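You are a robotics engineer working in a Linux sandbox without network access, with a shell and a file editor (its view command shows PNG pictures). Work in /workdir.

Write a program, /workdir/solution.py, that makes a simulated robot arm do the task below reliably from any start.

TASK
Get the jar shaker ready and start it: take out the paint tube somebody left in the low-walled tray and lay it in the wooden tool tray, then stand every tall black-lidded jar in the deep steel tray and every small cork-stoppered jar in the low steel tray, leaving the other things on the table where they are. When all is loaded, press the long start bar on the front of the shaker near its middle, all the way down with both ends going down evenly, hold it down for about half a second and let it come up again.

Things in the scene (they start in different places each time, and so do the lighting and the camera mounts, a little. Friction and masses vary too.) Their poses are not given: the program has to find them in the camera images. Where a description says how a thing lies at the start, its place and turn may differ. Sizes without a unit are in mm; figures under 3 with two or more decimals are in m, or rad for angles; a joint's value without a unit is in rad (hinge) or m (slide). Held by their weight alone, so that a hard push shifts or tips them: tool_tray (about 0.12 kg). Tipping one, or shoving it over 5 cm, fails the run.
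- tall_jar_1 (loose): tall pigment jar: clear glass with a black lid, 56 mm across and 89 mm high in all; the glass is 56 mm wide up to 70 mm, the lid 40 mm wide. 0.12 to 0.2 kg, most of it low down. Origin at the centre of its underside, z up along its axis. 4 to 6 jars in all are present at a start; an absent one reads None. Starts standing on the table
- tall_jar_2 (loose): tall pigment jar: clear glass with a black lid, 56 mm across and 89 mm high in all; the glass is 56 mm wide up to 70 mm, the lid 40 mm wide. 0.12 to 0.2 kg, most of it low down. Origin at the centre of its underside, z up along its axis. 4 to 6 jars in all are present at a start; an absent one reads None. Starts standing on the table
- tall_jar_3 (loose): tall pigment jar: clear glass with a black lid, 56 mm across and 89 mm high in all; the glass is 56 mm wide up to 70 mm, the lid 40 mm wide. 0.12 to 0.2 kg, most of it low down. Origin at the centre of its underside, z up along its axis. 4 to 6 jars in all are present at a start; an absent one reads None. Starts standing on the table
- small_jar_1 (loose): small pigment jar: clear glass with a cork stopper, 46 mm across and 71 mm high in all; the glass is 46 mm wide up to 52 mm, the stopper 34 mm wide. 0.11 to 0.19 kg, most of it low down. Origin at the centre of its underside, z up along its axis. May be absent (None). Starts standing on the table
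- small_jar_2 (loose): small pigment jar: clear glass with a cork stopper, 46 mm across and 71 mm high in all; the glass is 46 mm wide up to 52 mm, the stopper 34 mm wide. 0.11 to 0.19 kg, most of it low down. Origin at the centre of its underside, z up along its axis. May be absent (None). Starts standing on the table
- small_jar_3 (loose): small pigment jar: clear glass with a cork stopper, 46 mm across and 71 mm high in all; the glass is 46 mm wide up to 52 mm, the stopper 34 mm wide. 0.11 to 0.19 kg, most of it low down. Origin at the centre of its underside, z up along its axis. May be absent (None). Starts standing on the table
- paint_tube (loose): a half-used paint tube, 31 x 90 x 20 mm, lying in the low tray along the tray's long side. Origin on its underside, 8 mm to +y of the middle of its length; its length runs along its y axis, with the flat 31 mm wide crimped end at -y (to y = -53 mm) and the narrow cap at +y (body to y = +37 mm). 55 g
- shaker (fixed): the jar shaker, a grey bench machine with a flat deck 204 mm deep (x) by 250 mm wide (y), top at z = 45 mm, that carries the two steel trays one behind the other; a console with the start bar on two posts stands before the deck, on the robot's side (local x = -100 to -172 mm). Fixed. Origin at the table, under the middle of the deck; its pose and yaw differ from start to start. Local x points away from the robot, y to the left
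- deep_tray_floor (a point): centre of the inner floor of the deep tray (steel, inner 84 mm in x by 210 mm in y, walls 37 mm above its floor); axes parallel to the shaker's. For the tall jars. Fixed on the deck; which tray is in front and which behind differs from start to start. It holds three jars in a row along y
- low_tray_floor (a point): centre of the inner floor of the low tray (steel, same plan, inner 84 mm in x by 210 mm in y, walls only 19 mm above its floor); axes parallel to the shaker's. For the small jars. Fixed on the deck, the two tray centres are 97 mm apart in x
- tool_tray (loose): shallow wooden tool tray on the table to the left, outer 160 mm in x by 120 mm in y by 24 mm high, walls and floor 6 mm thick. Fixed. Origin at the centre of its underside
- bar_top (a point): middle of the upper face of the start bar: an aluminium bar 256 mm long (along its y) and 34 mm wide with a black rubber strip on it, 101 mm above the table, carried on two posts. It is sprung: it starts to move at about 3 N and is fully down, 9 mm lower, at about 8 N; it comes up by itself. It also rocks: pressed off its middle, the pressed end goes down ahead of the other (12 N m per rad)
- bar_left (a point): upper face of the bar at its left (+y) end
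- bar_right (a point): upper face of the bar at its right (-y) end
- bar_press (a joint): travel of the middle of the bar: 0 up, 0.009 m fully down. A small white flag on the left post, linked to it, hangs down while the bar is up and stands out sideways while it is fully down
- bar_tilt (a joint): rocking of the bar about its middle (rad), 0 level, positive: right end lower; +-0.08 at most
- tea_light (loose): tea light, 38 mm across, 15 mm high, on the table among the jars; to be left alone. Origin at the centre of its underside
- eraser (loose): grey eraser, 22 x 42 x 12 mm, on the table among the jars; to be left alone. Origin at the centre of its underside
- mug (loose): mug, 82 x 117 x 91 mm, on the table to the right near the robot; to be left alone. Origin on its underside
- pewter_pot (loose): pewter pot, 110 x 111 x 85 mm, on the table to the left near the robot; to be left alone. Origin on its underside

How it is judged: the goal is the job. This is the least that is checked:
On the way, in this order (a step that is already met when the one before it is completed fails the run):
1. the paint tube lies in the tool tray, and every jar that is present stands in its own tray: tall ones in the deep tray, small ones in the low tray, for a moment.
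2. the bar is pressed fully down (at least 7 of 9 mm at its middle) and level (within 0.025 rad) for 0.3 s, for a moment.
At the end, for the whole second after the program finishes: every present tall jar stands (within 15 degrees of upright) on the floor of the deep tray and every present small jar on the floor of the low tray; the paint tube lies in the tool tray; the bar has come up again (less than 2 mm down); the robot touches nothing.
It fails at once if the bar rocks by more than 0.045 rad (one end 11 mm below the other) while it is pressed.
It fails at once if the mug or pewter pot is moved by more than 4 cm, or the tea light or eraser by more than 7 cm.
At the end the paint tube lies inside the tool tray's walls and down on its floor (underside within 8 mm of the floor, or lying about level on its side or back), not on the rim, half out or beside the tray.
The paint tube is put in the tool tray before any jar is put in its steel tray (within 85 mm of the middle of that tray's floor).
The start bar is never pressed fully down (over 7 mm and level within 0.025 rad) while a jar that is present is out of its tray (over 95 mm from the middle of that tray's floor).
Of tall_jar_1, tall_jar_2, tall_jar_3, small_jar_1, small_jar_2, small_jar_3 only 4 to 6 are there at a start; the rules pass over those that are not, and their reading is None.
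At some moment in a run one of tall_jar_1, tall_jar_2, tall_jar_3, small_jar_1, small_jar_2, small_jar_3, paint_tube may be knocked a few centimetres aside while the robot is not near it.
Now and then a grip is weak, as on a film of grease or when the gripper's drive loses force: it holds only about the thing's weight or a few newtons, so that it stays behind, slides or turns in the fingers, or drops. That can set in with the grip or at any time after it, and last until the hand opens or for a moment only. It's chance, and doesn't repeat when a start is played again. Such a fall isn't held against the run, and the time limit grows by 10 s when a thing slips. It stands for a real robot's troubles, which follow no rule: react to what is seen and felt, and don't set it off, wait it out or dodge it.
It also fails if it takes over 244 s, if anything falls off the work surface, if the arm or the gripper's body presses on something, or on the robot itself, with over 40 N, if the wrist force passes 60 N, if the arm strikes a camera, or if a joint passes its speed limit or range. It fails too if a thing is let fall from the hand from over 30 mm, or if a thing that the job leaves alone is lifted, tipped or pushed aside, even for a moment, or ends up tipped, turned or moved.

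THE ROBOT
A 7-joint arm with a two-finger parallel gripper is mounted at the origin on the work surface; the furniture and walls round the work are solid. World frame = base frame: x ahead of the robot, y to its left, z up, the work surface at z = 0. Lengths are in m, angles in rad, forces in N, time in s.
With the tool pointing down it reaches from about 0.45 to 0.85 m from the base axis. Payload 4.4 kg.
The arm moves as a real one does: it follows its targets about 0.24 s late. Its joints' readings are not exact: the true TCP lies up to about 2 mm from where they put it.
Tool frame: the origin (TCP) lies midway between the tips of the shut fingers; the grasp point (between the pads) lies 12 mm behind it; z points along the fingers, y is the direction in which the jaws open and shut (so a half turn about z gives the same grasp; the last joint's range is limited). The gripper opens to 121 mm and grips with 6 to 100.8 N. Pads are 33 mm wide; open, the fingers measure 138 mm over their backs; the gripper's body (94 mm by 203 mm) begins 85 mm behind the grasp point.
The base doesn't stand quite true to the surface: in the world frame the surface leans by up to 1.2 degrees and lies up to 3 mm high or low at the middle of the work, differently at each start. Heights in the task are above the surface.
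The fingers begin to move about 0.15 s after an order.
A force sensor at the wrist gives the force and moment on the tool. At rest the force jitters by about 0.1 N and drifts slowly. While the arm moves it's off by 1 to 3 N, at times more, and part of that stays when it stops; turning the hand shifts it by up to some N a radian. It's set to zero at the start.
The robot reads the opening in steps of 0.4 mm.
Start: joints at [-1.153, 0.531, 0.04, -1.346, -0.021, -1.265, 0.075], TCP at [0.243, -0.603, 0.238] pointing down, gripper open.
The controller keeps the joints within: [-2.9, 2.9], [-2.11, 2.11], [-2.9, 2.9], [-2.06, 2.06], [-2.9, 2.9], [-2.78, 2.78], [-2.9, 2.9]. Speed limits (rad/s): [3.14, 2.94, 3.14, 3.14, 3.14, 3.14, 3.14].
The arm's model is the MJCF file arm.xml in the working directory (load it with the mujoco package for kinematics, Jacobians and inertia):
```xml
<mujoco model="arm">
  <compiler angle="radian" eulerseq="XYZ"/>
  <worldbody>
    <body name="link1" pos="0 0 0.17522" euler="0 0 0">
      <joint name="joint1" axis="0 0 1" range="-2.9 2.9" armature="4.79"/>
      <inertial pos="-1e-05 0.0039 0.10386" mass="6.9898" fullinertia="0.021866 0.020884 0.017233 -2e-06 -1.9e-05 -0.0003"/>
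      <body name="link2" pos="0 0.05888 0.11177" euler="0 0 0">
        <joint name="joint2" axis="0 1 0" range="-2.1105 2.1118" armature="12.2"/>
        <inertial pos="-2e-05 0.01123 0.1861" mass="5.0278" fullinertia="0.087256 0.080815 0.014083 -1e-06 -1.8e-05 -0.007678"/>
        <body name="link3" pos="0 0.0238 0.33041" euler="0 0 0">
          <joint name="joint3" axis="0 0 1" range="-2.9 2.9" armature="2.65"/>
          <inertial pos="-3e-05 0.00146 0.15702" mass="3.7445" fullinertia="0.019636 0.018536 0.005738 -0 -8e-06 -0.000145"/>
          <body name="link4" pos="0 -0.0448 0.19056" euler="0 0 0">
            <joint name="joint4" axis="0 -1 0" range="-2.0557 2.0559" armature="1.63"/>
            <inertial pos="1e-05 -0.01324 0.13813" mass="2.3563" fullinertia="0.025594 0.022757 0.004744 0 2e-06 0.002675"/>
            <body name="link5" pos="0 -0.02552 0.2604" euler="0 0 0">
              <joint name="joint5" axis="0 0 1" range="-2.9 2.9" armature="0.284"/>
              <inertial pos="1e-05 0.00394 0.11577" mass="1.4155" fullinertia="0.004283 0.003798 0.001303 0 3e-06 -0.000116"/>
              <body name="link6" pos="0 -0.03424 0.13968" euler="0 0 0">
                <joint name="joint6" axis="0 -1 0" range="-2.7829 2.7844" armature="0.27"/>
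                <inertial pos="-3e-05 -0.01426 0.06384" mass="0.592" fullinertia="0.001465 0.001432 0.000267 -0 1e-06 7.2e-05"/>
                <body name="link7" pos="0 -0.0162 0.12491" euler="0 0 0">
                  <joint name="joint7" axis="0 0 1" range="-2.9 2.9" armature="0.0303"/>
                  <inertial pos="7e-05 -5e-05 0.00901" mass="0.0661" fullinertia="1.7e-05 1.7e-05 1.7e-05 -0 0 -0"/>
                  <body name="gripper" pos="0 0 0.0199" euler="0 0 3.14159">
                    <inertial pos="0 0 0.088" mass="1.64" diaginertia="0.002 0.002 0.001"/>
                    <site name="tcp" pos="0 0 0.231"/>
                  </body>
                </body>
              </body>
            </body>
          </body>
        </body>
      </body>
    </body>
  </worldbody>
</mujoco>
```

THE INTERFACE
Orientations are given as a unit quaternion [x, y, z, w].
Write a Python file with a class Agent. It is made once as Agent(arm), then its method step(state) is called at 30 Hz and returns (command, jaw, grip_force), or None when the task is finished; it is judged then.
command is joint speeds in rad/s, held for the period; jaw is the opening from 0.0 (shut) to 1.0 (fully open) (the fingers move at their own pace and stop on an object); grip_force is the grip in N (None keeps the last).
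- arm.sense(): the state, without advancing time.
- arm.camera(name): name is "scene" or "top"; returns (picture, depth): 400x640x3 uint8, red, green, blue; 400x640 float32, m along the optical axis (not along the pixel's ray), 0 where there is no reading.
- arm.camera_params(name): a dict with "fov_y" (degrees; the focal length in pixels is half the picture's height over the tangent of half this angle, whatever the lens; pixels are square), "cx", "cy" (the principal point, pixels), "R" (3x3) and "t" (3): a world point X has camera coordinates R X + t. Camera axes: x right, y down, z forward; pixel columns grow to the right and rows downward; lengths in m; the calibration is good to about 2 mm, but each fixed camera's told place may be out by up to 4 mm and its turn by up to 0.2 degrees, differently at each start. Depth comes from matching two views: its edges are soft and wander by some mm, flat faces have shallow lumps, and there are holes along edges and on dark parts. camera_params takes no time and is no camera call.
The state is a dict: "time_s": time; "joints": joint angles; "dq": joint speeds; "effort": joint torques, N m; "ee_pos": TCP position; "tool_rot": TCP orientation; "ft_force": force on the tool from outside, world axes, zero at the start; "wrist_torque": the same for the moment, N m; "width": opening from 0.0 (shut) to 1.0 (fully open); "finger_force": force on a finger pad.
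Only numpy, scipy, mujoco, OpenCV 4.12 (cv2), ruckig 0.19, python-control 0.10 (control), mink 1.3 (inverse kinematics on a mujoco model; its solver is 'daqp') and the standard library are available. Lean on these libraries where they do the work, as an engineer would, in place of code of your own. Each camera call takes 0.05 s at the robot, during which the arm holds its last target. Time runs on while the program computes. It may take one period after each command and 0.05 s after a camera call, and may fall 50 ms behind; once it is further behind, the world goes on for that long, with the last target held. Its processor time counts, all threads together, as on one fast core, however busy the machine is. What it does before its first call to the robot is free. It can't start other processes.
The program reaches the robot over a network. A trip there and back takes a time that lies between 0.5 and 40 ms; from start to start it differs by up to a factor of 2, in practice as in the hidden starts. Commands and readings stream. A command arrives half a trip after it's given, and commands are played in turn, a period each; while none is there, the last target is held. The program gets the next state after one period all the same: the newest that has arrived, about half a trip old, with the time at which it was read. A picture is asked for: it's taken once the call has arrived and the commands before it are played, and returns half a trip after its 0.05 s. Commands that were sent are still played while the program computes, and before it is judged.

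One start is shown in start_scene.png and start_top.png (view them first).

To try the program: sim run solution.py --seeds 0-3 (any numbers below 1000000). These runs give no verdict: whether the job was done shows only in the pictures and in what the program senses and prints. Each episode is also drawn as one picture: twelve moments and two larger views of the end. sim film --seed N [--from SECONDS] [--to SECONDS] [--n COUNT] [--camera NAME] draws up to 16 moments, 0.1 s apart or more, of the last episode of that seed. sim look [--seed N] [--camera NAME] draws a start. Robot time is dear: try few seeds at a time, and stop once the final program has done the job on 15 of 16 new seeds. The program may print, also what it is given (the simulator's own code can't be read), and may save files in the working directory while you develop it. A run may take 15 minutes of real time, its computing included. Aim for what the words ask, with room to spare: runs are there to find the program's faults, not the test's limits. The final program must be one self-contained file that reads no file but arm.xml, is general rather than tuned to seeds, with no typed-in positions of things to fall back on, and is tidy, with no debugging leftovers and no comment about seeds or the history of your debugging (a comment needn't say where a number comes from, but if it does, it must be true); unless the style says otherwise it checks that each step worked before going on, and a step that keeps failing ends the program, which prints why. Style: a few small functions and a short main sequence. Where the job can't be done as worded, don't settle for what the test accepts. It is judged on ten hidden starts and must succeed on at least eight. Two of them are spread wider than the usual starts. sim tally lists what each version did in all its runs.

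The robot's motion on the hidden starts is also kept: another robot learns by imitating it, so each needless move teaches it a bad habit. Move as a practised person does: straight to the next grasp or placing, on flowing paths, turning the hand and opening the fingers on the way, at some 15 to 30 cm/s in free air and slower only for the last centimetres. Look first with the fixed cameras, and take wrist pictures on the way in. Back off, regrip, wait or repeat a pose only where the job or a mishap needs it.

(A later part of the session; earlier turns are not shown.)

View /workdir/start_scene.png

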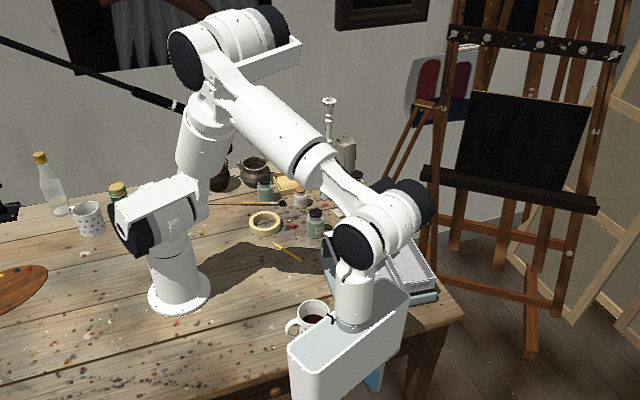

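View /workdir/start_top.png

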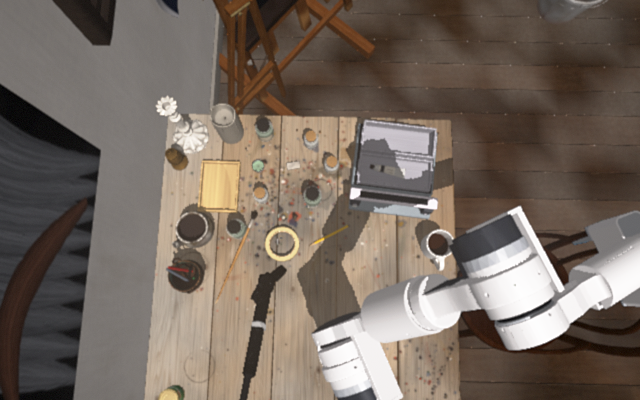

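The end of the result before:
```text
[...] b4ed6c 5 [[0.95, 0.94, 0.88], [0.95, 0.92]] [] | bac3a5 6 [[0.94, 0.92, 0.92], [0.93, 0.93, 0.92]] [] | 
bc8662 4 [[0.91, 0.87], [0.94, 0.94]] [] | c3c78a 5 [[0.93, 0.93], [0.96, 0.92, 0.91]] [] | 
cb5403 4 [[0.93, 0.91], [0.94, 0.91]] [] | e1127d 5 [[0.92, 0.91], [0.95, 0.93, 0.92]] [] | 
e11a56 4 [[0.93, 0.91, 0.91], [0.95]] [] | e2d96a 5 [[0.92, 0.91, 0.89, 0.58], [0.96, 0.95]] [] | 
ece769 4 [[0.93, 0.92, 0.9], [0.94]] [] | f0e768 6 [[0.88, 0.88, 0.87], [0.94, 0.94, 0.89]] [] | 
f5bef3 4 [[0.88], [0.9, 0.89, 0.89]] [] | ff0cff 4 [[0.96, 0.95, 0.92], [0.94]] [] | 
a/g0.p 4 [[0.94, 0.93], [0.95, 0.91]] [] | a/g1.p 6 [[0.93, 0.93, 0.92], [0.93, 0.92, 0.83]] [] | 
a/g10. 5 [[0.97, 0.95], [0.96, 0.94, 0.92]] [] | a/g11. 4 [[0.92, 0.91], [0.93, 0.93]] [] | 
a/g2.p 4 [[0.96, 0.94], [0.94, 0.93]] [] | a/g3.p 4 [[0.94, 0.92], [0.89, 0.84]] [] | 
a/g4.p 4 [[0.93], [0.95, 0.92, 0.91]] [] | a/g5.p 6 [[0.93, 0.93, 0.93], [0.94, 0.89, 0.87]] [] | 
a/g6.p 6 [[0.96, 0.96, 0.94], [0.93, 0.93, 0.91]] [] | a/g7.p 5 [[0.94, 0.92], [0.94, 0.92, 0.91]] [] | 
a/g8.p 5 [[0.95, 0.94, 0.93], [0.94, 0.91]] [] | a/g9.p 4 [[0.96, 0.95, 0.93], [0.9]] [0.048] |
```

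```bash
cd /workdir && cat solution.py | sed -n 1,480p
```

```bash
cd /workdir && sed -n 481,940p solution.py
```

```text
"""Clear the paint tube out of the jar shaker, load the jars and press the start bar.

The top camera surveys the table. The scene camera, which sees under the hand, checks things on
the way to them and after they are put down. Heights are found by touch. All positions are in the
table frame: the world frame tipped so that z = 0 is the surface.
"""
from collections import defaultdict
from dataclasses import dataclass

import cv2
import mink
import mujoco
import numpy as np
from scipy.optimize import linear_sum_assignment
from scipy.spatial import cKDTree
from scipy.spatial.transform import Rotation

cv2.setNumThreads(1)

DT = 1 / 30
WORK_MIDDLE, WORK_HALF = np.array([0.53, 0.10]), np.array([0.33, 0.48])   # the searched part of the table
TRAY_FLOOR, TOOL_FLOOR, BAR_TOP, BAR_TRAVEL = 0.051, 0.006, 0.101, 0.009
TRAY_HALF, TOOL_HALF = np.array([0.042, 0.105]), np.array([0.074, 0.054])   # inner half sizes
TRAYS_BEHIND_BAR = (0.089, 0.186)
SLOTS = {0: [], 1: [0.0], 2: [-0.042, 0.042], 3: [-0.066, 0.0, 0.066]}      # by number of jars, far end first
JAW_SPAN, FINGER, GRIP = 0.121, 0.0085, 22.0
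HAND, SHOULDER = 0.376, np.array([0, 0, 0.287])     # wrist to fingertips; where the upper arm starts
CRUISE, ACCELERATION, TURN_RATE, CREEP = 0.27, 0.8, 1.5, 0.010
TRIES = 8
GRAIN = np.random.default_rng(0).standard_normal((400, 640), np.float32)    # fixed noise for match()


@dataclass(frozen=True)
class Kind:
    name: str
    width: float    # where it is gripped
    height: float
    lid: float      # diameter of the lid or stopper
    grip: float     # height of the fingertips above its underside
    wall: float     # height of the walls of the tray it goes in


TALL = Kind("tall jar", 0.056, 0.089, 0.040, 0.044, 0.037)
SMALL = Kind("small jar", 0.046, 0.071, 0.034, 0.026, 0.019)
TUBE = Kind("paint tube", 0.024, 0.020, 0.0, 0.0, 0.018)


@dataclass(eq=False)
class Thing:
    kind: Kind
    at: np.ndarray          # under its middle
    lying: float = None     # direction of its cap or lid; None for a standing jar
    seen: bool = True       # seen since the hand last dealt with it
    lost: bool = False      # it may be anywhere
    guessed: bool = False   # its position is only where it was let go of
    tries: int = 0

    @property
    def radius(self):
        """Of the circle it takes up on the table."""
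        return 0.053 if self.kind is TUBE else (self.kind.width if self.lying is None else self.kind.height) / 2


class Failure(Exception):
    """The job cannot go on; the message says why."""


def heading(angle):
    return np.array([np.cos(angle), np.sin(angle)])


def axes(angle):
    """Rows are the x and y axes of a level frame turned by angle."""
    return np.array([heading(angle), heading(angle + np.pi / 2)])


def apart(a, b):
    return np.linalg.norm(a[..., :2] - b[..., :2], axis=-1)


# ---------------------------------------------------------------- seeing

class Camera:
    """A fixed camera and its latest picture."""

    def __init__(self, arm, name):
        self.arm, self.name = arm, name
        params = arm.camera_params(name)
        self.focal = 200 / np.tan(np.radians(params["fov_y"]) / 2)
        self.centre = np.array([params["cx"], params["cy"]])
        self.R = np.array(params["R"])
        self.eye = -self.R.T @ params["t"]
        self.rays = np.float32(self.ray(np.dstack(np.mgrid[:400, :640][::-1])))
        self.bias = 0.0     # height at which the depth picture shows the surface

    def ray(self, pixel):
        return (pixel - self.centre) / self.focal @ self.R[:2] + self.R[2]

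    def pixel(self, points):
        local = (points - self.eye) @ self.R.T
        return local[:, :2] / local[:, 2:] * self.focal + self.centre

    def shoot(self):
        rgb, depth = self.arm.camera(self.name)
        red, green, blue = cv2.split(np.float32(rgb))
        self.grey = (red + green + blue + 1) / 3
        self.warmth = (red - blue) / (3 * self.grey)
        self.depth = np.where(depth > 0, depth, np.float32("nan"))

    @property
    def height(self):
        return self.rays[..., 2] * self.depth + np.float32(self.eye[2] - self.bias)

    @property
    def cloud(self):
        return self.rays * self.depth[..., None] + self.eye - [0, 0, self.bias]

    def plan_view(self, images, xy, angle, height, half, cell):
        """The images redrawn on a level grid about xy: rows along its x axis, columns along its y axis."""
        n = np.round(np.asarray(half) / cell).astype(int)
        corners = np.array([[-1, -1], [-1, 1], [1, 1], [1, -1]]) * n
        pixels = self.pixel(np.c_[xy + corners * cell @ axes(angle), np.full(4, height)])
        warp = cv2.getPerspectiveTransform(np.float32(pixels), np.float32(np.fliplr(corners + n)).copy())
        return [cv2.warpPerspective(image, warp, tuple(2 * n[::-1] + 1), borderMode=cv2.BORDER_REPLICATE)
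                for image in images]


def fit_surface(camera):
    """Slopes of the table, and its height at the middle of the work, as this camera sees them."""
    points = camera.cloud[::2, ::2].reshape(-1, 3) - [*WORK_MIDDLE, 0]
    points = points[(np.abs(points + [0.15, 0, 0]) < [0.35, 0.45, 0.03]).all(1)]
    terms, keep = np.c_[points[:, :2], np.ones(len(points))], slice(None)
    for band in (0.015, 0.010, 0.007, 0.007, 0.007):
        plane = np.linalg.lstsq(terms[keep], points[keep, 2], rcond=None)[0]
        keep = np.abs(terms @ plane - points[:, 2]) < band
    return plane


def level_cameras(cameras):
    """Move the cameras into the table frame; returns that frame's rotation and origin in the world."""
    planes = np.array([fit_surface(camera) for camera in cameras])
    slope_x, slope_y, height = planes.mean(0)
    height = np.clip(0.3 * height, -0.003, 0.003)   # depth is further out than the surface can be
    rot = Rotation.from_rotvec([slope_y, -slope_x, 0]).as_matrix()
    origin = np.array([*WORK_MIDDLE, height]) - rot @ [*WORK_MIDDLE, 0]
    for camera, plane in zip(cameras, planes):
        camera.R, camera.rays, camera.eye = camera.R @ rot, np.float32(camera.rays @ rot), (camera.eye - origin) @ rot
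        camera.bias = plane[2] - height
    return rot, origin


def draw(half, cell, ground, boxes):
    """A soft-edged pattern of (x0, x1, half width, shade) boxes on a plain ground."""
    x, y = np.meshgrid(*[np.arange(-n, n + 1) * cell for n in np.round(np.asarray(half) / cell)], indexing="ij")
    pattern = np.full(x.shape, float(ground))
    for x0, x1, width, shade in boxes:
        inside = np.array([np.minimum(x - x0, x1 - x), width - np.abs(y)])
        pattern += np.clip(inside / 0.005 + 0.5, 0, 1).prod(0) * (shade - pattern)
    return np.float32(pattern)


def match(camera, layers, half, height, xy, reach, angles):
    """Best (score, xy, angle) of a flat pattern within reach of xy. layers pairs images with their
    drawings; all of them find the pattern and the first then places it finely."""
    # The grain keeps blank patches, where correlation is undefined, from scoring.
    images = [np.float32(np.nan_to_num(image) + 0.03 * np.nanstd(image[::8, ::8]) * GRAIN) for image, _ in layers]

    def best(layers, cell, xy, reach, angles):
        patterns = [draw(half, cell, *drawing) for _, drawing in layers]
        found = []
        for angle in angles:
            views = camera.plan_view(images[:len(layers)], xy, angle, height, np.add(half, reach), cell)
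            fit = np.mean([cv2.matchTemplate(v, p, cv2.TM_CCOEFF_NORMED) for v, p in zip(views, patterns)], 0)
            at = np.unravel_index(fit.argmax(), fit.shape)
            found.append((fit[at], xy + (at - (np.array(fit.shape) - 1) / 2) * cell @ axes(angle), angle))
        return max(found, key=lambda f: f[0])

    score, xy, angle = best(layers, 0.003, xy, reach, angles)
    return score, *best(layers[:1], 0.001, xy, 0.006, angle + np.linspace(-0.06, 0.06, 13))[1:]


def find_bar(camera):
    """The start bar and the direction of its length: a black strip on a bright, high bar."""
    bar = (-0.128, 0.128, 0.017, 1)
    strip = (-0.099, 0.099, 0.0085, 0)
    layers = [(camera.grey, (0.4, [bar, strip])), (np.clip(camera.height, 0.06, 0.1), (0, [bar]))]
    angles = np.pi / 2 + np.arange(-0.6, 0.61, 0.06)
    return match(camera, layers, (0.138, 0.026), BAR_TOP, WORK_MIDDLE, WORK_HALF[::-1], angles)


def find_tool_tray(camera):
    """The tool tray and the direction of its length: a bright, warm rectangle with a rim."""
    plate = (0, [(-0.08, 0.08, 0.06, 1)])
    rim = (0, [(-0.083, 0.083, 0.063, 1), (-0.071, 0.071, 0.051, 0.4)])
    layers = [(camera.grey * camera.warmth, plate), (camera.warmth, plate), (np.clip(camera.height, -0.005, 0.02), rim)]
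    return match(camera, layers, (0.095, 0.075), 0.02, WORK_MIDDLE, WORK_HALF, np.arange(-0.8, 0.81, 0.1))


def find_tube(camera, floor, xy, reach, angles):
    """The tube and the direction of its cap: a white body with a dark band and a dark cap."""
    paint = (0.7, [(-0.053, 0.037, 0.011, 1), (0.011, 0.019, 0.010, 0.1), (0.040, 0.053, 0.007, 0)])
    layers = [(camera.grey, paint), (np.clip(camera.height - floor, 0, 0.02), (0, [(-0.035, 0.04, 0.012, 1)]))]
    return match(camera, layers, (0.060, 0.018), floor + 0.014, xy, reach, angles)


def lid_image(camera, kind):
    """An image in which the lids of a kind stand out, and the dark browns and the floor round the table do not."""
    if kind is SMALL:
        image = np.maximum(np.minimum(camera.warmth, 0.58 - camera.warmth) - 0.09, 0) * np.clip(camera.grey / 50 - 0.8, 0, 1)
    else:
        brown = np.maximum(cv2.blur(camera.warmth, (3, 3)) - 0.125, 0)
        image = np.log(150 / np.minimum(camera.grey + 700 * brown + 20, 150))
    return np.where(camera.height < -0.2, np.float32(0), image)


def find_lying_jar(camera, kind, floor, xy, reach, angles):
    """A toppled jar near xy and the direction of its lid."""
    end, neck = kind.height / 2, kind.height / 2 - 0.013
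    lid, glass = (neck, end, kind.lid / 2, 1), (-end, neck, kind.width / 2, 1)
    layers = [(lid_image(camera, kind), (0, [lid])), (-camera.warmth, (0, [glass] if kind is SMALL else [glass, lid])),
              (np.clip(camera.height - floor, 0, kind.width), (0, [glass, lid]))]
    return match(camera, layers, (end + 0.015, kind.width / 2 + 0.015), floor + 0.7 * kind.width, xy, reach, angles)


def lid_pattern(camera, kind):
    """A lid's outline in the camera's picture: a disc, flattened as the view slants."""
    sight = camera.eye - [*WORK_MIDDLE, kind.height]
    distance = np.linalg.norm(sight)
    radius = 0.49 * kind.lid * camera.focal / distance
    flattening = (sight[2] + 0.22 * np.linalg.norm(sight[:2])) / distance
    n = int(radius + 3.5)
    rows, cols = np.mgrid[-n:n + 1, -n:n + 1]
    return np.float32(np.clip((radius - np.hypot(rows / flattening, cols)) / 2 + 0.5, 0, 1))


def find_standing_jars(camera, kind):
    """(score, position) of the standing jars of a kind, best first: lids of the right colour, size and height."""
    disc = lid_pattern(camera, kind)
    n = len(disc) // 2
    fit = np.pad(cv2.matchTemplate(lid_image(camera, kind), disc, cv2.TM_CCOEFF_NORMED), n)
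    grey, warmth, height = cv2.blur(camera.grey, (5, 5)), cv2.blur(camera.warmth, (5, 5)), camera.height
    lids = (grey < 90) & (warmth < 0.16) if kind is TALL else (grey > 55) & (warmth > 0.14)
    lids &= (fit > 0.5) & (fit == cv2.dilate(fit, np.ones((n, n), np.uint8)))
    jars = []
    for row, col in np.argwhere(lids):
        heights = height[row - n:row + n + 1, col - n:col + n + 1][disc == 1]
        underside = np.percentile(np.nan_to_num(heights), 80) + 0.001 - kind.height
        floor = 0.0 if underside < TRAY_FLOOR / 2 else TRAY_FLOOR
        ray = camera.ray(np.array([col + vertex(*fit[row, col - 1:col + 2]), row + vertex(*fit[row - 1:row + 2, col])]))
        lid = camera.eye + ray * (floor + kind.height - 0.007 - camera.eye[2]) / ray[2]
        if abs(underside - floor) < 0.02 and (np.abs(lid[:2] - WORK_MIDDLE) < WORK_HALF).all():
            jars.append((fit[row, col], np.r_[lid[:2], floor]))
    return sorted(jars, key=lambda jar: -jar[0])


def vertex(before, peak, after):
    """Offset of the top of the parabola through three samples."""
    return 0.5 * (before - after) / min(before - 2 * peak + after, -1e-6)


def outline(xy, angle, half, height):
    """Points round a level rectangle."""
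    side, ones = np.linspace(-1, 1, 20), np.ones(20)
    square = np.c_[np.r_[side, side, ones, -ones], np.r_[ones, -ones, side, side]]
    return np.c_[xy + square * half @ axes(angle), np.full(80, height)]


class Scene:
    """What is known about the table, kept up to date from the cameras."""

    def __init__(self, arm):
        self.top, self.side = Camera(arm, "top"), Camera(arm, "scene")
        self.top.shoot()
        self.side.shoot()
        self.frame = level_cameras([self.top, self.side])
        self.errors = defaultdict(list)     # by camera and floor: where jars were seen less where they stand
        for _ in range(3):
            missing = self.survey()
            if not missing:
                return
            self.top.shoot()
        raise Failure(f"cannot make out {missing}")

    def survey(self):
        """Find everything in the top picture; returns what could not be found, if anything."""
        top = self.top
        bar_score, self.bar, along = find_bar(top)
        tool_score, self.tool_tray, self.tool_yaw = find_tool_tray(top)
        self.yaw = along - np.pi / 2
        trays = [self.bar + heading(self.yaw) * behind for behind in TRAYS_BEHIND_BAR]
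        tubes = [find_tube(top, TRAY_FLOOR, xy, (0.06, 0.025), along + np.arange(-0.6, 0.61, 0.1)) for xy in trays]
        low = int(tubes[1][0] > tubes[0][0])
        self.tray = {SMALL: trays[low], TALL: trays[1 - low]}
        self.tube = Thing(TUBE, np.r_[tubes[low][1], TRAY_FLOOR], tubes[low][2])
        self.tall_fixtures = top.cloud[(top.height > TALL.height + 0.03) & (top.height < 0.3)]
        self.jars = [Thing(kind, at) for kind in (TALL, SMALL)
                     for score, at in self.standing(top, kind)[:3] if score > 0.66]
        self.map_fixtures()
        found = {"the start bar": bar_score > 0.45, "the tool tray": tool_score > 0.3,
                 "the paint tube": tubes[low][0] > 0.4, "four to six jars": len(self.jars) >= 4}
        return " or ".join(name for name, good in found.items() if not good)

    def map_fixtures(self):
        """Note what stays put: its heights in the top picture, and points on it to keep clear of."""
        self.first_grey, self.ground = self.top.grey, np.nan_to_num(self.top.height)
        cloud = self.top.cloud
        for jar in self.jars:
            self.ground[apart(cloud, jar.at) < jar.kind.width / 2 + 0.018] = 0
        steady = cv2.morphologyEx(np.nan_to_num(self.top.depth), cv2.MORPH_GRADIENT, np.ones((3, 3))) < 0.05
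        # Flat things hardly show in depth, but they are greyer than the table.
        warmth, rise = cv2.blur(self.top.warmth, (5, 5)), cv2.blur(self.ground, (5, 5))
        flat = (rise > 0.002) & (rise < 0.012) & (warmth < 0.6 * np.median(warmth[np.abs(rise) < 0.01]))
        cloud[flat, 2] = 0.015
        points = cloud[steady & (flat | (self.ground > 0.012)) & (self.ground < 0.3)]
        points = points[(np.abs(points[:, :2] - WORK_MIDDLE) < WORK_HALF + 0.08).all(1)]
        points = points[np.unique(np.round(points / 0.01), axis=0, return_index=True)[1]]
        rims = [outline(xy, self.yaw, TRAY_HALF, TRAY_FLOOR + kind.wall) for kind, xy in self.tray.items()]
        rims.append(outline(self.tool_tray, self.tool_yaw, TOOL_HALF, TOOL_FLOOR + TUBE.wall))
        self.fixtures = np.vstack([points, *rims])

    @property
    def things(self):
        return [self.tube, *self.jars]

    def obstacles(self, but=None):
        ring = heading(np.linspace(0, 2 * np.pi, 16, endpoint=False)).T
        return np.vstack([self.fixtures] + [jar.at + np.c_[ring * jar.radius, np.full(16, jar.kind.height)]
                                            for jar in self.jars if jar is not but])

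    def over_tray(self, at, kind):
        return (np.abs(axes(self.yaw) @ (at[:2] - self.tray[kind])) < TRAY_HALF).all()

    def floor_at(self, at):
        if any(self.over_tray(at, kind) for kind in self.tray):
            return TRAY_FLOOR
        return TOOL_FLOOR if self.over_tool_tray(at[:2]) else 0.0

    def over_tool_tray(self, xy):
        return (np.abs(axes(self.tool_yaw) @ (xy - self.tool_tray)) < TOOL_HALF).all()

    def in_place(self, thing):
        if thing.lost:
            return False
        if thing.kind is TUBE:
            return all(self.over_tool_tray(thing.at[:2] + end * heading(thing.lying)) for end in (-0.043, 0.027))
        return thing.lying is None and self.over_tray(thing.at, thing.kind)

    def free_slots(self, jar):
        """The jar's free places in its tray: the regular ones, or else the roomiest gap."""
        def room(xy):
            return min(apart(xy, other.at) - other.radius for other in self.jars if other is not jar) - jar.kind.width / 2
        along, end = heading(self.yaw + np.pi / 2), TRAY_HALF[1] - jar.kind.width / 2 - 0.009
        slots = self.tray[jar.kind] + np.outer(SLOTS[sum(other.kind is jar.kind for other in self.jars)], along)
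        gap = max(self.tray[jar.kind] + np.outer(np.linspace(-end, end, 21), along), key=room)
        return [xy for xy in slots if room(xy) > 0.005] or [xy for xy in [gap] if room(xy) > 0.008]

    def standing(self, camera, kind):
        """(score, position) of the jars in the camera's picture, but for lookalikes on other things."""
        jars = [(score, at) for score, at in find_standing_jars(camera, kind) if abs(at[2] - self.floor_at(at)) < 0.01]
        return [(score, at) for score, at in jars if np.sum(apart(self.tall_fixtures, at) < 0.022) < 3]

    def error(self, camera, floor):
        samples = self.errors[camera, floor > 0] or self.errors[camera, False]
        return np.median(samples, axis=0) if samples else np.zeros(3)

    def watch_jars(self, camera, held=None):
        """Pair the lids in the camera's picture with the known jars; returns the jars that have moved."""
        moved = []
        for kind in (TALL, SMALL):
            jars = [jar for jar in self.jars if jar.kind is kind and jar is not held and (jar.lost or jar.lying is None)]
            spots = [(score > 0.7, at, at - self.error(camera, at[2])) for score, at in self.standing(camera, kind)
                     if held is None or apart(at, held.at) > 0.03]
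            cost = np.full((len(jars), len(spots)), 0.15)
            for i, j in np.ndindex(cost.shape):
                clear, gap = spots[j][0], apart(jars[i].at, spots[j][2])
                if gap < 0.018 or clear and (gap < 0.1 or jars[i].lost):
                    cost[i, j] = 0.03 + 0.1 * gap if jars[i].lost else gap
            for i, j in zip(*linear_sum_assignment(cost)):
                if cost[i, j] == 0.15:
                    continue
                jar, (clear, raw, at) = jars[i], spots[j]
                samples = self.errors[camera, at[2] > 0]
                if cost[i, j] > (0.018 if not (clear and samples) else 0.004 if jar.guessed else 0.01):
                    jar.at, jar.guessed = at, False
                    moved.append(jar)
                    print(f"A {kind.name} has moved.")
                elif clear:
                    samples.append((raw - jar.at) * [1, 1, 0])
                jar.seen, jar.lost, jar.lying = True, False, None
        return moved

    def vacated(self, jar):
        """Does the scene camera see through the place where the jar should stand?"""
        camera, kind = self.side, jar.kind
        foot = jar.at + self.error(camera, jar.at[2])
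        points = np.array([foot + camera.R[0] * across * kind.width + [0, 0, up * kind.height]
                           for across in (-0.25, 0, 0.25) for up in (0.3, 0.45, 0.6, 0.75)])
        cols, rows = np.round(camera.pixel(points)).astype(int).T
        beyond = camera.depth[rows, cols] - (points - camera.eye) @ camera.R[2]
        return np.mean(beyond > 0.015) > 0.2

    def watch_tube(self, camera):
        """Look for the tube about where it should be."""
        tube = self.tube
        score, xy, angle = find_tube(camera, tube.at[2], tube.at[:2], 0.05, tube.lying + np.arange(-0.6, 0.61, 0.12))
        if score > 0.53:
            tube.seen, tube.lost = True, False
            if camera is self.top or apart(xy, tube.at) > 0.013 or abs(angle - tube.lying) > 0.25:
                tube.at, tube.lying = np.r_[xy, tube.at[2]], angle

    def hunt(self, thing):
        """Search the whole top picture for a lost tube or jar, which may have toppled."""
        top = self.top
        top.shoot()
        self.watch_jars(top)
        if not thing.lost:
            return
        cloud, spots = top.cloud, [thing.at[:2]]
        change = np.abs(top.grey - self.first_grey) * np.clip(np.nan_to_num(top.height - self.ground) + 0.005, 0, 0.04)
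        change[~((np.abs(cloud[..., :2] - WORK_MIDDLE) < WORK_HALF).all(2) & (top.height < 0.14))] = 0
        for other in self.things:
            change[(apart(cloud, other.at) < other.radius + 0.015) & (not other.lost)] = 0
        change = cv2.GaussianBlur(change, (0, 0), 4) * np.isfinite(top.depth)
        for _ in range(3):
            spots.append(cloud.reshape(-1, 3)[change.argmax(), :2])
            change[apart(cloud, spots[-1]) < 0.06] = 0
        turns = np.arange(-np.pi, np.pi, 0.1)
        found = [find_tube(top, self.floor_at(xy), xy, 0.045, turns) if thing.kind is TUBE else
                 find_lying_jar(top, thing.kind, self.floor_at(xy), xy, 0.035, turns) for xy in spots]
        score, xy, angle = max(found, key=lambda f: f[0])
        if score > (0.53 if thing.kind is TUBE else 0.46):
            thing.at, thing.lying, thing.seen, thing.lost = np.r_[xy, self.floor_at(xy)], angle, True, False


# ---------------------------------------------------------------- moving
# A pose is (x, y, z, yaw, pitch, roll, swivel): the fingertips, pointing straight down at zero pitch
# and roll with the pads along the yaw, and the angle of joint 3, which swings the elbow aside.

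UP = np.eye(7)[2]


def orientation(pose):
    return Rotation.from_euler("ZYX", pose[..., 3:6] + [0, 0, np.pi]).as_matrix()


def at_height(pose, height):
    return pose + UP * (height - pose[2])


class Robot:
    """The arm and gripper. Its generator methods yield one command per control period."""

    def __init__(self):
        model = mujoco.MjModel.from_xml_path("arm.xml")
        model.jnt_range[:] += [0.04, -0.04]
        self.config = mink.Configuration(model)
        self.tool = mink.FrameTask("tcp", "site", position_cost=1.0, orientation_cost=0.3)
        self.elbow = mink.PostureTask(model, cost=[0, 0, 0.003, 0, 0, 0, 0])
        self.limits = [mink.ConfigurationLimit(model, gain=0.3)]
        self.jaw, self.pushes = JAW_SPAN, []

    def sense(self, state):
        self.state = state
        self.width, self.push = state["width"] * JAW_SPAN, state["ft_force"][2]
        self.pushes = self.pushes[-11:] + [self.push]

    def begin(self, rot, origin):
        """Start from where the arm stands, in the given table frame."""
        self.rot, self.origin = rot, origin
        self.config.update(self.state["joints"])
        turn = Rotation.from_matrix(rot.T) * Rotation.from_quat(self.state["tool_rot"])
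        angles = (turn * Rotation.from_euler("x", np.pi)).as_euler("ZYX")
        self.pose = self.home = np.r_[self.tip, angles, self.state["joints"][2]]

    @property
    def tip(self):
        return (self.state["ee_pos"] - self.origin) @ self.rot

    def correct_height(self, error):
        """Raise the table frame by an error found by touch."""
```

```text
        self.origin, self.pose = self.origin + error * self.rot[:, 2], self.pose - UP * error

    def bumped(self, force=9.0):
        return self.push - np.median(self.pushes) > force

    def command(self, pose):
        """The command that takes the arm's target to pose within one period."""
        self.pose, before = pose, self.config.q
        turn = mink.SO3.from_matrix(self.rot @ orientation(pose))
        self.tool.set_target(mink.SE3.from_rotation_and_translation(turn, self.rot @ pose[:3] + self.origin))
        self.elbow.set_target(np.full(7, pose[6]))
        for _ in range(2):
            speeds = mink.solve_ik(self.config, [self.tool, self.elbow], DT, "daqp", 1e-7, limits=self.limits)
            self.config.integrate_inplace(speeds, DT)
        speeds = (self.config.q - before) / DT
        speeds /= max(1.0, np.abs(speeds).max() / 2.4)
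        self.config.update(before + speeds * DT)
        return speeds, self.jaw / JAW_SPAN, GRIP

    def follow(self, poses, until=lambda: False):
        """Play poses in turn; True if until() cut that short."""
        for pose in poses:
            if until():
                return True
            yield self.command(pose)
        return False

    def hold(self, seconds, until=lambda: False):
        yield from self.follow([self.pose] * round(seconds / DT), until)

    def settle(self):
        yield from self.hold(1.0, lambda: np.linalg.norm(self.tip - self.pose[:3]) < 0.002)

    def creep(self, height, speed, until):
        """Move straight up or down to height at a steady speed; True if until() cut that short."""
        steps = max(1, round(abs(height - self.pose[2]) / speed / DT))
        return (yield from self.follow(np.linspace(self.pose, at_height(self.pose, height), steps + 1)[1:], until))

    def ease_off(self, above=0.001):
        """Draw the target, which runs ahead of the arm, back to the fingertips."""
        yield self.command(np.r_[self.tip + [0, 0, above], self.pose[3:]])

    def close(self):
        """Shut the fingers until they stop."""
        self.jaw, widths = 0.0, []
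        yield from self.hold(0.25)

        def stopped():
            widths.append(self.width)
            return len(widths) > 3 and widths[-4] - widths[-1] < 0.0006
        yield from self.hold(1.5, stopped)

    def open(self, jaw):
        self.jaw = jaw
        yield from self.hold(1.2, lambda: self.width > jaw - 0.006)


def arch(start, goal, lowest, approach):
    """A path straight up from start, over in one arc and straight down to goal. It stays above
    lowest(xy), and comes straight down from at least the approach height."""
    t = np.linspace(0, 1, 61)
    share, bulge = t ** 3 * (10 - 15 * t + 6 * t ** 2), 4 * t * (1 - t)
    over = start + np.outer(share, goal - start)
    if abs(goal[4] - start[4]) > 0.45:      # the arm can only turn a hand that does not lean much
        over[:, 4] = np.interp(share, [0, 0.25, 0.75, 1], [start[4], 0, 0, goal[4]])
    # Bow outwards where the straight way would pass too near the base.
    radius = np.linalg.norm(over[:, :2], axis=1)
    short = np.minimum(radius[0] + (radius[-1] - radius[0]) * share, 0.49) - radius
    bow = share * (1 - share)
    over[:, :2] *= (1 + bow * max(0, np.max(short[1:-1] / bow[1:-1])) / radius)[:, None]
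    floor = lowest(over[:, :2])
    leave = max(start[2], floor[apart(over, start) < 0.05].max())
    arrive = max(goal[2], floor[apart(over, goal) < 0.05].max(), approach)
    over[:, 2] = leave + (arrive - leave) * share
    rounding = min(0.03, 0.3 * apart(start, goal)) if start[2] < arrive + 0.1 else 0.0
    over[:, 2] += bulge * max(rounding, np.max((floor - over[:, 2])[1:-1] / bulge[1:-1]))
    return np.vstack([start, over, goal])


def timed(path, last_speed=0.0):
    """The path as one pose per period: cruising in free air, slower in bends and for the last centimetres."""
    steps = np.diff(path, axis=0) * [1, 1, 1, CRUISE / TURN_RATE, HAND, HAND, CRUISE / TURN_RATE]
    along = np.r_[0, np.cumsum(np.linalg.norm(steps, axis=1) + 1e-9)]
    s, ds = np.linspace(0, along[-1], int(along[-1] / 0.003) + 5, retstep=True)
    path = np.array([np.interp(s, along, column) for column in path.T]).T
    bend = np.linalg.norm(np.gradient(np.gradient(path[:, :3], ds, axis=0), ds, axis=0), axis=1)
    speed = np.minimum(np.sqrt(1.5 * ACCELERATION / (bend + 1e-6)), np.minimum(CRUISE, 0.04 + 2.5 * (s[-1] - s)))
    speed[0], speed[-1] = 0.0, last_speed
    speed = np.sqrt(np.min(speed ** 2 + 2 * ACCELERATION * np.abs(s[:, None] - s), axis=1))
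    clock = np.r_[0, np.cumsum(2 * ds / (speed[1:] + speed[:-1]))]
    ticks = np.linspace(0, clock[-1], int(clock[-1] / DT) + 2)[1:]
    return np.array([np.interp(ticks, clock, column) for column in path.T]).T


def route(start, goal, obstacles, hang=0.0, approach=0.0, last_speed=0.0):
    """Timed poses from start to goal that clear the obstacles with a load hanging below the fingertips."""
    tree = cKDTree(obstacles[:, :2])
    lean = np.sin(max(abs(start[4]), abs(goal[4])))

    def tallest(xys, radius):
        return np.array([obstacles[near, 2].max(initial=0.0) for near in tree.query_ball_point(xys, radius)])

    def lowest(xys):
        """The least height of the fingertips, for the load and for the gripper's body."""
        return np.maximum(tallest(xys, 0.055) + hang + 0.025, tallest(xys, 0.11 + 0.1 * lean) - 0.075 + 0.11 * lean)
    return timed(arch(start, goal, lowest, approach), last_speed)


def legs(path, height):
    """Split a route into the way up and clear, the way over, and the way down from height."""
    away = apart(path, path[0]) > 0.03
    clear = away.argmax() if away.any() else path[:, 2].argmax()
    return np.split(path, [clear, max(clear, len(path) - np.argmax(path[::-1, 2] > height))])


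def best_pose(poses, now, obstacles, jaw, extra_cost=0.0):
    """Of several hand poses, the one with room for the fingers and body, within reach and with least turning."""
    poses = np.array(poses)
    turns = orientation(poses)
    reach = 0.16 + 0.15 * np.abs(poses[:, 4]).max() + apart(poses, poses[0]).max()
    near = (apart(obstacles, poses[0]) < reach) & (obstacles[:, 2] > poses[0, 2] - 0.015)
    local = np.float32(obstacles[near] - poses[:, None, :3]) @ np.float32(turns)
    cost = extra_cost + 0.1 * np.abs(poses[:, 3] - now[3]) + 3 * np.abs(poses[:, 4:]).sum(1)
    for half, end in (((0.0165, jaw / 2 + FINGER), 0.0), ((0.047, 0.1015), -0.097)):
        out = np.dstack([np.abs(local[..., :2]) - half, local[..., 2] - end])
        gap = (np.linalg.norm(np.maximum(out, 0), axis=2) + np.minimum(out.max(2), 0)).min(1, initial=1.0)
        cost += (np.maximum(0.022 - gap, 0) / 0.012) ** 2
    wrist = poses[:, :3] - HAND * turns[:, :, 2] - SHOULDER
    stretch, turned = np.linalg.norm(wrist, axis=1), poses[:, 3] - np.arctan2(wrist[:, 1], wrist[:, 0])
    # On the left the forearm does the swinging, which keeps the upper arm off the lamp boom there.
    leftward = wrist[:, 1] + 1.5 * np.maximum(0.09 - wrist[:, 2], 0)    # a low wrist brings the upper arm nearer to it
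    swivel = np.minimum(np.interp(leftward, [0.1, 0.4, 0.48], [0.0, 1.05, 1.45]), (stretch - 0.51) / 0.09)
    cost += 60 * np.maximum(0.5 - stretch, 0) + 1000 * np.maximum(np.abs(stretch - 0.68) - 0.2, 0)
    cost += 100 * (np.abs(turned - 0.5 * swivel) > 2.45)    # the last joint's range
    return np.c_[poses, swivel][cost.argmin()]


# ---------------------------------------------------------------- choosing grasps and places

def straddle(scene, thing, along, jaw):
    """Where to put the hand across a lying thing, and how far to open it. In a steel tray each
    finger aims between the thing and the wall."""
    xy, across, inside = thing.at[:2] + along * heading(thing.lying), heading(scene.yaw), TRAY_HALF[0] - FINGER
    for kind, middle in scene.tray.items():
        if scene.over_tray(xy, kind) and abs(np.cos(thing.lying - scene.yaw)) < 0.5:
            offset = (xy - middle) @ across
            pads = (offset + np.array([-1, 1]) * (thing.kind.width / 2 + inside)) / 2
            pads = np.clip(np.clip(pads, offset - jaw / 2, offset + jaw / 2), 0.002 - inside, inside - 0.002)
            return xy + (pads.mean() - offset) * across, pads[1] - pads[0]
    return xy, jaw


def tube_grasp(scene, tube, now):
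    """Across the tube's middle, or beside it if that keeps failing."""
    along, jaw = [(0.003, 0.046), (0.003, 0.046), (0.016, 0.038), (-0.012, 0.060)][(tube.tries - 1) % 4]
    xy, jaw = straddle(scene, tube, along, jaw)
    poses = [[*xy, tube.at[2] + TUBE.height, tube.lying + turn * np.pi, 0, roll]
             for turn in range(-2, 3) for roll in (0, -0.2, 0.2)]
    return at_height(best_pose(poses, now, scene.obstacles(), jaw, 10 * np.abs(poses)[:, 5]), tube.at[2]), jaw


def jar_grasp(scene, jar, now):
    """Round the glass from above. The hand leans only about the jaws' axis, so the jar stays upright."""
    height, jaw = jar.at[2] + (TALL if scene.over_tray(jar.at, TALL) else jar.kind).grip, jar.kind.width + 0.028
    poses = np.array([[*jar.at[:2], height, yaw, pitch, 0]
                      for yaw in np.arange(-2.4, 3, 0.15) for pitch in (0, 0.1, -0.1, 0.2, -0.2, 0.3, -0.3)])
    turn_to_tray = np.abs(np.abs(poses[:, 3] - scene.yaw) - np.pi / 2)
    return best_pose(poses, now, scene.obstacles(jar), jaw, 0.1 * turn_to_tray), jaw


def toppled_grasp(scene, jar, now):
    """Across the glass, leaning over the lid end: that leaves less lean to stand the jar up with."""
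    xy, jaw = straddle(scene, jar, -0.004, jar.kind.width + 0.028)
    if jar.tries % 2 and jar.tries > 2:     # no way in between the walls, it seems: grip from above them
        xy, jaw = jar.at[:2], jar.kind.width + 0.028
    leans = np.arange(-0.15, 0.5, 0.1)
    poses = [[*xy, jar.at[2] + jar.kind.width / 2 - 0.004, jar.lying + turn * np.pi, lean * (-1) ** turn, 0]
             for turn in range(-2, 3) for lean in leans]
    return best_pose(poses, now, scene.obstacles(jar), jaw, -6 * np.tile(leans, 5)), jaw


def tube_place(scene, tube, grasp):
    """Along the tool tray, as near its middle as the things round it allow."""
    shifts = np.array([[dx, dy, roll]
                       for dx in (0, -0.008, 0.008) for dy in (0, -0.014, 0.014) for roll in (0, 0.12, 0.24)])
    poses = [[*scene.tool_tray + shift[:2] @ axes(scene.tool_yaw), TOOL_FLOOR + 0.002, scene.tool_yaw, 0, shift[2]]
             for shift in shifts]
    return best_pose(poses, grasp, scene.obstacles(), 0.03, 40 * np.linalg.norm(shifts[:, :2], axis=1))


def jar_place(scene, jar, grasp):
    """In the farthest free slot, with the fingers across the tray; back where it was if there is none."""
    poses = [[*xy, TRAY_FLOOR + grasp[2] - jar.at[2], scene.yaw + side * np.pi / 2, *grasp[4:6]]
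             for xy in scene.free_slots(jar)[:1] for side in (-1, 1)]
    return best_pose(poses, grasp, scene.obstacles(jar), jar.kind.width) if poses else grasp


def upright_place(scene, jar, grasp):
    """For a toppled jar: stood up on a clear patch of table, with the hand leaning away from the base."""
    side = np.sign(np.cos(grasp[3] - jar.lying))
    pitch = side * max(side * grasp[4] - np.pi / 2, -1.15)
    obstacles = scene.obstacles(jar)
    spots = WORK_MIDDLE + np.mgrid[-0.07:0.0:0.02, -0.1:0.15:0.02].reshape(2, -1).T
    spots = spots[np.argsort(-cKDTree(obstacles[:, :2]).query(spots)[0])[:10]]
    poses = np.array([[*xy, jar.kind.height / 2 + 0.003, yaw, pitch, 0]
                      for xy in spots for yaw in np.arange(-2.7, 2.8, 0.15)])
    wrist = poses[:, :2] + HAND * np.sin(pitch) * heading(poses[:, 3]).T
    awkward = np.maximum(0.7 - wrist[:, 0], 0) + np.maximum(wrist[:, 1] - 0.3, 0)
    return best_pose(poses, grasp, obstacles, jar.kind.width + 0.03, 60 * awkward)


# ---------------------------------------------------------------- the job

def disturbed(scene, xy, held=None):
    """A last look under the hand: has a jar moved about xy?"""
    before = {jar: jar.at for jar in scene.jars}
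    scene.side.shoot()
    moved = scene.watch_jars(scene.side, held)
    return any(min(apart(xy, before[jar]), apart(xy, jar.at)) < 0.11 for jar in moved)


def feel_down(robot, thing, grasp):
    """Lower the fingers beside a lying thing, stopping at any touch. Beside the tube they go on to
    the floor, and the first such touch corrects all heights."""
    def met():
        return robot.bumped(3.0 if thing.kind is TUBE else 8.0)
    touched = yield from robot.creep(grasp[2] + 0.004, 1.5 * CREEP, met)
    if touched or (yield from robot.creep(grasp[2] - 0.012 * (thing.kind is TUBE), CREEP, met)):
        error = robot.tip[2] - grasp[2]
        yield from robot.ease_off()
        if thing.kind is TUBE and thing.tries == 1 and error < 0.010:
            robot.correct_height(error)


def pick(robot, scene, thing):
    """Go to a thing and grip it; True if it is in the hand."""
    kind, lying = thing.kind, thing.lying is not None
    grasp, jaw = (tube_grasp if kind is TUBE else toppled_grasp if lying else jar_grasp)(scene, thing, robot.pose)
    slow = 0.0 if not lying else 0.022 if kind is TUBE else 0.032     # how far down the fingers feel their way
    look = thing.at[2] + kind.height + 0.035
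    path = route(robot.pose, grasp + UP * slow, scene.obstacles(), 0.0, look + 0.005, 1.5 * CREEP if lying else 0.0)
    up, over, down = legs(path, look)
    yield from robot.follow(up)
    robot.jaw = jaw
    yield from robot.follow(over)
    if not lying:
        thing.seen = False
        changed = disturbed(scene, thing.at)
        thing.lost = not thing.seen and scene.vacated(thing)
        if changed or thing.lost:
            return False
    yield from robot.hold(1.0, lambda: robot.width > jaw - 0.02)
    if (yield from robot.follow(down, robot.bumped)):
        yield from robot.ease_off()
        thing.lost = True
        return False
    if lying:
        yield from feel_down(robot, thing, grasp)
    yield from robot.settle()
    yield from robot.close()
    thing.lost = not 0.65 * kind.width < robot.width < kind.width + 0.012
    return not thing.lost


def set_down(robot, scene, thing, place, hang, doubt):
    """Carry the thing to place and lower it until it bears; the floor may come up to doubt too soon.
    Returns "down", "slipped", or "blocked" if something is seen or felt to be in the way."""
    least = robot.width - (0.009 if thing.kind is TUBE else 0.005)

    def stop(force):
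        return lambda: robot.width < least or robot.bumped(force)
    path = route(robot.pose, place + UP * doubt, scene.obstacles(thing), hang + doubt, 0.0, CREEP)
    up, over, down = legs(path, TRAY_FLOOR + thing.kind.height + hang)
    company = any(jar is not thing and apart(jar.at, place) < 0.16 and jar.at[2] > 0 for jar in scene.jars)
    stopped = yield from robot.follow([*up, *over], stop(9.0))
    if not stopped and company and disturbed(scene, place, thing):
        return "blocked"
    if not stopped and not (yield from robot.follow(down, stop(9.0))):
        yield from robot.creep(place[2] - 0.012, CREEP, stop(2.2))
    if robot.width < least:
        return "slipped"
    yield from robot.ease_off()
    return "down" if apart(robot.pose, place) < 0.012 and robot.pose[2] < place[2] + doubt + 0.027 else "blocked"


def put(robot, scene, thing):
    """Take the gripped thing to its place and let go of it there, unless it is lost on the way."""
    kind, grasp = thing.kind, robot.pose
    toppled = kind is not TUBE and thing.lying is not None
    choose = tube_place if kind is TUBE else upright_place if toppled else jar_place
    hang = kind.height * 0.6 if toppled else max(grasp[2] - thing.at[2], 0.01)
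    place, doubt, thing.seen = choose(scene, thing, grasp), 0.012 if toppled else 0.004, False
    for _ in range(TRIES):
        outcome = yield from set_down(robot, scene, thing, place, hang, doubt)
        if outcome == "down":
            break
        print(f"The {kind.name} {'slipped' if outcome == 'slipped' else 'is blocked'}.")
        if outcome == "slipped":
            yield from robot.close()
            doubt = 0.045
            if robot.width < 0.008:
                thing.lost = True
                for jar in scene.jars:
                    jar.seen = False
                return
        # Held by its very end, a thing goes back down for a better grip if it has not got far.
        back = outcome == "slipped" and not toppled and apart(robot.pose, grasp) < 0.08
        place = grasp if back else choose(scene, thing, grasp)
    else:
        raise Failure(f"the {kind.name} cannot be set down")
    thing.guessed = toppled
    thing.lost = place is grasp or kind is TUBE and robot.pose[2] > place[2] + 0.008
    if place is not grasp:
        thing.at = np.r_[place[:2], scene.floor_at(place)]
        thing.lying = thing.lying + place[3] - grasp[3] if kind is TUBE else None
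    yield from release(robot, scene, thing, kind.width + (0.024 if toppled else 0.013))


def release(robot, scene, thing, jaw):
    """Open the hand, meanwhile looking over the rest of the table."""
    robot.jaw = jaw
    yield from robot.hold(DT)
    camera = scene.side if thing.kind is TUBE else scene.top
    camera.shoot()
    scene.watch_jars(camera, thing)
    if camera is scene.top:
        scene.watch_tube(camera)
    yield from robot.open(jaw)


def recover(robot, scene, thing):
    """Find a lost thing: from just above it if possible, else with the arm out of the top camera's way."""
    if robot.jaw < robot.width - 0.008:
        yield from robot.open(robot.width + 0.012)
    height = scene.floor_at(robot.pose) + thing.kind.height + 0.06
    if robot.pose[2] < height:
        yield from robot.follow(timed(np.array([robot.pose, at_height(robot.pose, height)])))
    yield from robot.settle()
    scene.side.shoot()
    (scene.watch_tube if thing.kind is TUBE else scene.watch_jars)(scene.side)
    if thing.lost:
        print(f"Searching for the {thing.kind.name}.")
        yield from robot.follow(route(robot.pose, robot.home, scene.obstacles()))
        yield from robot.settle()
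    for _ in range(3):
        if thing.lost:
            scene.hunt(thing)
            yield from robot.hold(0.5 if thing.lost else 0.0)
    if thing.lost:
        raise Failure(f"cannot find the {thing.kind.name}")


def all_loaded(robot, scene):
    """Has everything been seen in its place? What has not counts as lost."""
    for _ in range(2):
        scene.side.shoot()
        scene.watch_jars(scene.side)
        if not scene.tube.seen:
            scene.watch_tube(scene.side)
        if all(thing.seen for thing in scene.things):
            break
        yield from robot.settle()
    for thing in scene.things:
        thing.lost = not thing.seen
    return all(scene.in_place(thing) for thing in scene.things)


def push_bar(robot):
    """From just above the bar, press it to its stop, hold it and let it up; True if it went all the way down."""
    above = robot.pose

    def met():
        return robot.bumped(1.8) and robot.tip[2] < above[2] + 0.002
    if not (yield from robot.creep(above[2] - 0.016, CREEP, met)):
        raise Failure("the start bar is not where it was seen")
    top, rest = robot.tip[2], np.median(robot.pushes)

    def at_stop():
        return robot.push - rest > 10.0
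    if not (yield from robot.creep(top - BAR_TRAVEL, 1.3 * CREEP, at_stop)):
        yield from robot.creep(top - 2 * BAR_TRAVEL, 0.003, at_stop)
    bottom = robot.tip[2]
    pressed = at_stop() and top - bottom > BAR_TRAVEL - 0.0015
    yield from robot.ease_off(-0.0003)
    yield from robot.hold(0.35)

    def stays_down():
        return robot.tip[2] < bottom + BAR_TRAVEL - 0.002 and robot.push - rest < 0.3
    stuck = yield from robot.creep(bottom + BAR_TRAVEL + 0.006, 3 * CREEP, stays_down)
    yield from robot.follow(timed(np.array([robot.pose, above + UP * 0.04])))
    yield from robot.settle()
    if stuck:
        raise Failure("the start bar stays down")
    return pressed


def start_shaker(robot, scene):
    """Check the load on the way to the bar, then press it with shut fingers; True if both went well."""
    poses = [[*scene.bar - 0.03 * abs(roll) * heading(scene.yaw), BAR_TOP + 0.005, scene.yaw + side * np.pi / 2, 0, roll]
             for side in (-1, 1) for roll in np.arange(-0.24, 0.25, 0.04)]
    above = best_pose(poses, robot.pose, np.zeros((0, 3)), 0.0)
    up, over, down = legs(route(robot.pose, above, scene.obstacles(), last_speed=CREEP), above[2])
    yield from robot.follow(up)
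    robot.jaw = 0.0
    if not (yield from all_loaded(robot, scene)):
        return False
    yield from robot.follow([*over, *down])
    yield from robot.hold(0.6, lambda: robot.width < 0.004)
    return (yield from push_bar(robot))


def next_thing(scene):
    """A lost thing, else the tube, else the jar nearest its tray; None when all are in place."""
    out = [thing for thing in scene.things if not scene.in_place(thing)]
    if not out or out[0] is scene.tube or any(thing.lost for thing in out):
        return max(out, key=lambda thing: thing.lost, default=None)
    ready = [jar for jar in out if scene.free_slots(jar)]
    if ready:
        # A jar toppled on the table comes last, when there is most room to stand it up.
        return min(ready, key=lambda jar: (jar.lying is not None and jar.at[2] < TRAY_FLOOR,
                                           apart(jar.at, scene.tray[jar.kind])))
    # A jar that has strayed inside its tray blocks the slots, and has to be put right first.
    strays = [jar for jar in scene.jars if jar.kind is out[0].kind and scene.free_slots(jar)]
    if not strays:
        raise Failure(f"there is no room for the {out[0].kind.name}")
    return max(strays, key=lambda jar: min(apart(jar.at, xy) for xy in scene.free_slots(jar)))


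def job(arm, robot):
    scene = Scene(arm)
    robot.begin(*scene.frame)
    for _ in range(TRIES):
        while thing := next_thing(scene):
            if thing.lost:
                yield from recover(robot, scene, thing)
                continue
            thing.tries += 1
            if thing.tries > TRIES:
                raise Failure(f"the {thing.kind.name} is not in place after {TRIES} tries")
            if (yield from pick(robot, scene, thing)):
                yield from put(robot, scene, thing)
        if (yield from start_shaker(robot, scene)):
            print(f"The tube is in the tool tray, {len(scene.jars)} jars are loaded and the bar has been pressed.")
            return
    raise Failure(f"the shaker is not started after {TRIES} tries")


class Agent:
    def __init__(self, arm):
        self.robot = Robot()
        self.commands = job(arm, self.robot)

    def step(self, state):
        self.robot.sense(state)
        try:
            return next(self.commands, None)
        except Failure as why:
            print("Stopped:", why)
            return None
```

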